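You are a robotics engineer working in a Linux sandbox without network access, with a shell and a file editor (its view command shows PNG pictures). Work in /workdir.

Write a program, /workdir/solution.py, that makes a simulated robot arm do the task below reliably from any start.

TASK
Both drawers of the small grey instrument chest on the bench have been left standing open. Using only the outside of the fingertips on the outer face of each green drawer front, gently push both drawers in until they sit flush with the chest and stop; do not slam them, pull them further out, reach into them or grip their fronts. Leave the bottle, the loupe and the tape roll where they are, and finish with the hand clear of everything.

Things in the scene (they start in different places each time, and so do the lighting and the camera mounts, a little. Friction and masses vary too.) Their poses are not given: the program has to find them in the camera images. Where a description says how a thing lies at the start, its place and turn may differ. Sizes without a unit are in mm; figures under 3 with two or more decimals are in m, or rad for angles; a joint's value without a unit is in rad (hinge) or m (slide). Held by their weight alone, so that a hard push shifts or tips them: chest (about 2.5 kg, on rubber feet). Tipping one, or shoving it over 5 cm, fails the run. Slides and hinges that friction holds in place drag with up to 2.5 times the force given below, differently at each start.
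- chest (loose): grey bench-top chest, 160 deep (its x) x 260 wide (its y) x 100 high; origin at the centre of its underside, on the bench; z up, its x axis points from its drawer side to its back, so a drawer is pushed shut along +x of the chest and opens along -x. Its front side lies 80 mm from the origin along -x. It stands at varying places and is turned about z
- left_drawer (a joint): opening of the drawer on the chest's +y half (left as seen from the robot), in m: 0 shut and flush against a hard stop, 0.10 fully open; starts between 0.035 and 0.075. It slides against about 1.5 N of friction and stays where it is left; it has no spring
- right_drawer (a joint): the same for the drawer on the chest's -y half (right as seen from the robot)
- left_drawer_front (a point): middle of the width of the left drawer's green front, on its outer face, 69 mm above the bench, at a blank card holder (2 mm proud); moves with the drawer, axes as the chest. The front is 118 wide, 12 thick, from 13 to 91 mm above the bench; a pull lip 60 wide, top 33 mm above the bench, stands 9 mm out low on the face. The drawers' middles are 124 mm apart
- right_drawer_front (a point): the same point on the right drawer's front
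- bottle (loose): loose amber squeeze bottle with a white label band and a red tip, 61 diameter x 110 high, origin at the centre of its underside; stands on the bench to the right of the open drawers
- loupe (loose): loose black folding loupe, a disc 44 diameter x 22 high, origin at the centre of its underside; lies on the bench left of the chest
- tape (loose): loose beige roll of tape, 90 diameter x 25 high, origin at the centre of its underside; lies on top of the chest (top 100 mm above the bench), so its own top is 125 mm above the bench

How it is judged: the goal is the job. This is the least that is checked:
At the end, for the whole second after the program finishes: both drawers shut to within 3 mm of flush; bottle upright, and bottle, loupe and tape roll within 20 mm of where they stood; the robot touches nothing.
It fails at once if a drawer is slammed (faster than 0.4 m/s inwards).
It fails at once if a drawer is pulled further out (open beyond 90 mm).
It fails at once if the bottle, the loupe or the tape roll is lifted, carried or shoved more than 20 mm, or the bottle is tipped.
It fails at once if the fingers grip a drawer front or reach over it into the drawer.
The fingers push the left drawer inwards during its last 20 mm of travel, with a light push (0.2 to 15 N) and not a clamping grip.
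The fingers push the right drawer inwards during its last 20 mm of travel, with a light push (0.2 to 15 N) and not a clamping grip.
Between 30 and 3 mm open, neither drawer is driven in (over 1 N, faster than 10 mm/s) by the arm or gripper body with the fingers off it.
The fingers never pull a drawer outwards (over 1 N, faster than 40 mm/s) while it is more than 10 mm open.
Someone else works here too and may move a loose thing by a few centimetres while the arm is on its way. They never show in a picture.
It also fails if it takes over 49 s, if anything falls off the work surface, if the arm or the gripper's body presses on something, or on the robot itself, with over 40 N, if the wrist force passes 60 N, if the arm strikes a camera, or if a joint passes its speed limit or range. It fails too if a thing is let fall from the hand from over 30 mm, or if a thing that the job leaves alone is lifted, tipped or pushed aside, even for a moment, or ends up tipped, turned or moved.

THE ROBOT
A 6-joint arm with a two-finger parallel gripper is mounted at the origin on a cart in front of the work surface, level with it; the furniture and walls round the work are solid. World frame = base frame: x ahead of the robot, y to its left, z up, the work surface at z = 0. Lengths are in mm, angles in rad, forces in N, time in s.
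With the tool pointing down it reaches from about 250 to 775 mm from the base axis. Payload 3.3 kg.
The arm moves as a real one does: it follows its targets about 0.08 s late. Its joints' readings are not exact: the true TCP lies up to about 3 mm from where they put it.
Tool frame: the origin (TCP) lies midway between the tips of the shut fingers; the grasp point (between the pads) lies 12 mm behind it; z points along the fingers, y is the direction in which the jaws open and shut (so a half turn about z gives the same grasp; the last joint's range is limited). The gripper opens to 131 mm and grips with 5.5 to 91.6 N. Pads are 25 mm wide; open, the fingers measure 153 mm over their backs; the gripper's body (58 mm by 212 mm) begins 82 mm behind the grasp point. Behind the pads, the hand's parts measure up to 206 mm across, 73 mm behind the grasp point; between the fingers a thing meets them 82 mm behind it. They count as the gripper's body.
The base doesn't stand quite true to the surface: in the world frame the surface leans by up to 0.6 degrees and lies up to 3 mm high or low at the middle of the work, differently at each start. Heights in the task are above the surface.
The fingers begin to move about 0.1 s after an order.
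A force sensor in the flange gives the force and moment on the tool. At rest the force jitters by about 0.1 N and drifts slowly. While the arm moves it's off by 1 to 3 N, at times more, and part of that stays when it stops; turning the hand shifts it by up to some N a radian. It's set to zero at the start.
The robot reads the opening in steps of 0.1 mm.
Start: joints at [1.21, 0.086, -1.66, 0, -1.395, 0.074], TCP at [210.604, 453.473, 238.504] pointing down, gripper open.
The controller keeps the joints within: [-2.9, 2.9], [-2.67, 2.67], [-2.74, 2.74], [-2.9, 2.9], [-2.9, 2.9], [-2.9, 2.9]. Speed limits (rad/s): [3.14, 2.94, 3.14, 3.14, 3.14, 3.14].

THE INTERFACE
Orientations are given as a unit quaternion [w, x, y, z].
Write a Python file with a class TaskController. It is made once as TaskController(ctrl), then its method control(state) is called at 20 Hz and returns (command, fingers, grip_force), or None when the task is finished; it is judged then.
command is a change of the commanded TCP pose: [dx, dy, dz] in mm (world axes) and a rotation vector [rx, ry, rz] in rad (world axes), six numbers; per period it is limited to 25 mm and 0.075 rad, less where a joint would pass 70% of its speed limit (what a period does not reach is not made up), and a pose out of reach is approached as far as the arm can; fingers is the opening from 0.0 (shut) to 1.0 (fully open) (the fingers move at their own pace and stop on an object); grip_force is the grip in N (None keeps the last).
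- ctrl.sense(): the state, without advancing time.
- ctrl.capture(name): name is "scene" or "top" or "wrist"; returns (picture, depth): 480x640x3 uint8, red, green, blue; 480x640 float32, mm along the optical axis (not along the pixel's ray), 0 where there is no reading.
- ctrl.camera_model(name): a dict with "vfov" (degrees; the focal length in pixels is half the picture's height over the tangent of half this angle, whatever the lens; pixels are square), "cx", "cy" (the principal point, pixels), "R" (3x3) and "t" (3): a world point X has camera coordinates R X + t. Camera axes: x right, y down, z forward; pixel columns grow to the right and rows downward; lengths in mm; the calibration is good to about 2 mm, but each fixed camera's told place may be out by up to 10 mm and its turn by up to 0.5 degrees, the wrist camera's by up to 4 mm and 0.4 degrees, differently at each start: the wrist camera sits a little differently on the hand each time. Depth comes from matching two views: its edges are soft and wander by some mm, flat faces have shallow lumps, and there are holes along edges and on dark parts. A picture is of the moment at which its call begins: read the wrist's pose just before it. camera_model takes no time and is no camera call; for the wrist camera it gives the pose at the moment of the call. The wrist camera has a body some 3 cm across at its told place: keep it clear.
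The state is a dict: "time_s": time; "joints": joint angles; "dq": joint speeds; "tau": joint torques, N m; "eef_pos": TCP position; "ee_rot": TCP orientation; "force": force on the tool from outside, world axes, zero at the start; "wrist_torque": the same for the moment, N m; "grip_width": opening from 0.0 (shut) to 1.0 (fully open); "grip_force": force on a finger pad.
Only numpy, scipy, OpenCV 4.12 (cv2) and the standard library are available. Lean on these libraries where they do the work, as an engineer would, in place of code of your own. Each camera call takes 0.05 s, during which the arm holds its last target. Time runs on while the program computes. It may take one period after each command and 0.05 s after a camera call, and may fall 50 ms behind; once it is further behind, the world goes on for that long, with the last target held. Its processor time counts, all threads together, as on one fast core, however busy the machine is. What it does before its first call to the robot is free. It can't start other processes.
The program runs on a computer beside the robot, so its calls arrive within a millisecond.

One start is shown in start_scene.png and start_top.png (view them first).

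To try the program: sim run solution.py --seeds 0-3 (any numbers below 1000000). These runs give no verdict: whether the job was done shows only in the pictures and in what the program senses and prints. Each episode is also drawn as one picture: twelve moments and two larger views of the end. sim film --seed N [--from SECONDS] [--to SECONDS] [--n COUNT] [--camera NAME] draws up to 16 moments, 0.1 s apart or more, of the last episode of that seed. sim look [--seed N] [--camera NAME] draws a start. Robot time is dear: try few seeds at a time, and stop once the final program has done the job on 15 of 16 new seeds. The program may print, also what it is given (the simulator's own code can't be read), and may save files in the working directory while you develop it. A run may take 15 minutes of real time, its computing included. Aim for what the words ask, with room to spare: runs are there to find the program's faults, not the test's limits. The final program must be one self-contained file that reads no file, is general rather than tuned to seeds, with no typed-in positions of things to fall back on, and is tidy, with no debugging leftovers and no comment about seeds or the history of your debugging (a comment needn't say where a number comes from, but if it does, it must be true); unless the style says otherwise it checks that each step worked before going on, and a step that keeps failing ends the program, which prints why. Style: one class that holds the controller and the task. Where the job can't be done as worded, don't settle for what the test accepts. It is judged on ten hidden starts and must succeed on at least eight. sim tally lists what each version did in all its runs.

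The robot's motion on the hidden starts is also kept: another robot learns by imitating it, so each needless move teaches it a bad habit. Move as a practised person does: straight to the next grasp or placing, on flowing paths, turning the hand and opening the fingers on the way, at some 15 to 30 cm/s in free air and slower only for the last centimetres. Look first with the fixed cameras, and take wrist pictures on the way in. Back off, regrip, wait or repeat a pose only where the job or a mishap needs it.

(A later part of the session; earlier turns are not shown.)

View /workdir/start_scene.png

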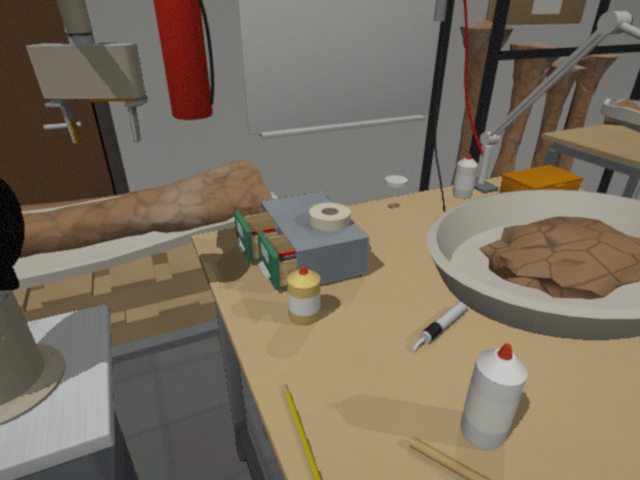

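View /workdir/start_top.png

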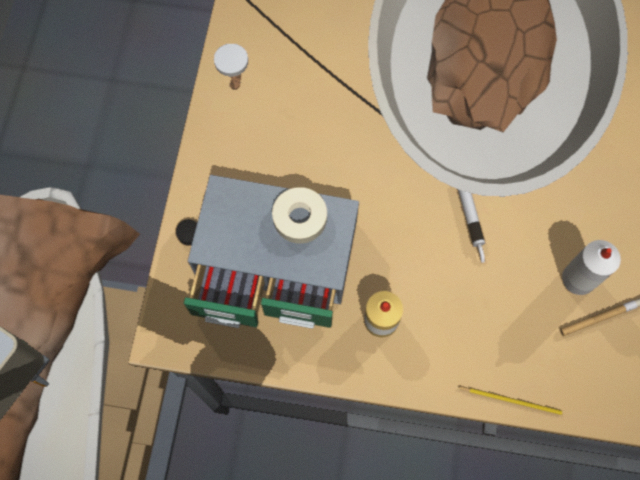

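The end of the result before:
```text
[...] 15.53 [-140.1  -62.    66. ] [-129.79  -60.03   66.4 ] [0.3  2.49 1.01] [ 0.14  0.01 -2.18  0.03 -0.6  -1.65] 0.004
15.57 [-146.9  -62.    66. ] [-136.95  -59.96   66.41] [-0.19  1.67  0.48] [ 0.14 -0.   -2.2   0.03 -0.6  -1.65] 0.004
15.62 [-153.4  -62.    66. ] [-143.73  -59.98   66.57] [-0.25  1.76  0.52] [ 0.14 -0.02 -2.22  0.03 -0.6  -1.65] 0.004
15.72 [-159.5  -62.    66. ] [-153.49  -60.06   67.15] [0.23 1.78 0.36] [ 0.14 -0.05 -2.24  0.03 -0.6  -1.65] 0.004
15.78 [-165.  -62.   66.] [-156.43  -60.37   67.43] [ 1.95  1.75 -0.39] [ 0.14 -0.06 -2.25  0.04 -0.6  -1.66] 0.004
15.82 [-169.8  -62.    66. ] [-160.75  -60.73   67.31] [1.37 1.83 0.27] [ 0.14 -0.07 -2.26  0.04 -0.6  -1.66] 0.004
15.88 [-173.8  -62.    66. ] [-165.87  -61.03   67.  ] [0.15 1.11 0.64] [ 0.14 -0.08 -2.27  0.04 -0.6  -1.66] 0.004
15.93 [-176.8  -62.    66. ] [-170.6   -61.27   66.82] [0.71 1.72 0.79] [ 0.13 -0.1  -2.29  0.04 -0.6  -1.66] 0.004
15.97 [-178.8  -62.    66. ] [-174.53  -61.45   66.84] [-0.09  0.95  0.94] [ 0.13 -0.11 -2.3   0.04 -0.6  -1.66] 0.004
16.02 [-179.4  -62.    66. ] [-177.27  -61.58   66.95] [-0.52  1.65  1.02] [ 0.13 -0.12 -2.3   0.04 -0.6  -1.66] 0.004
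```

View /workdir/w0.png

View /workdir/d0.png

View /workdir/w1.png

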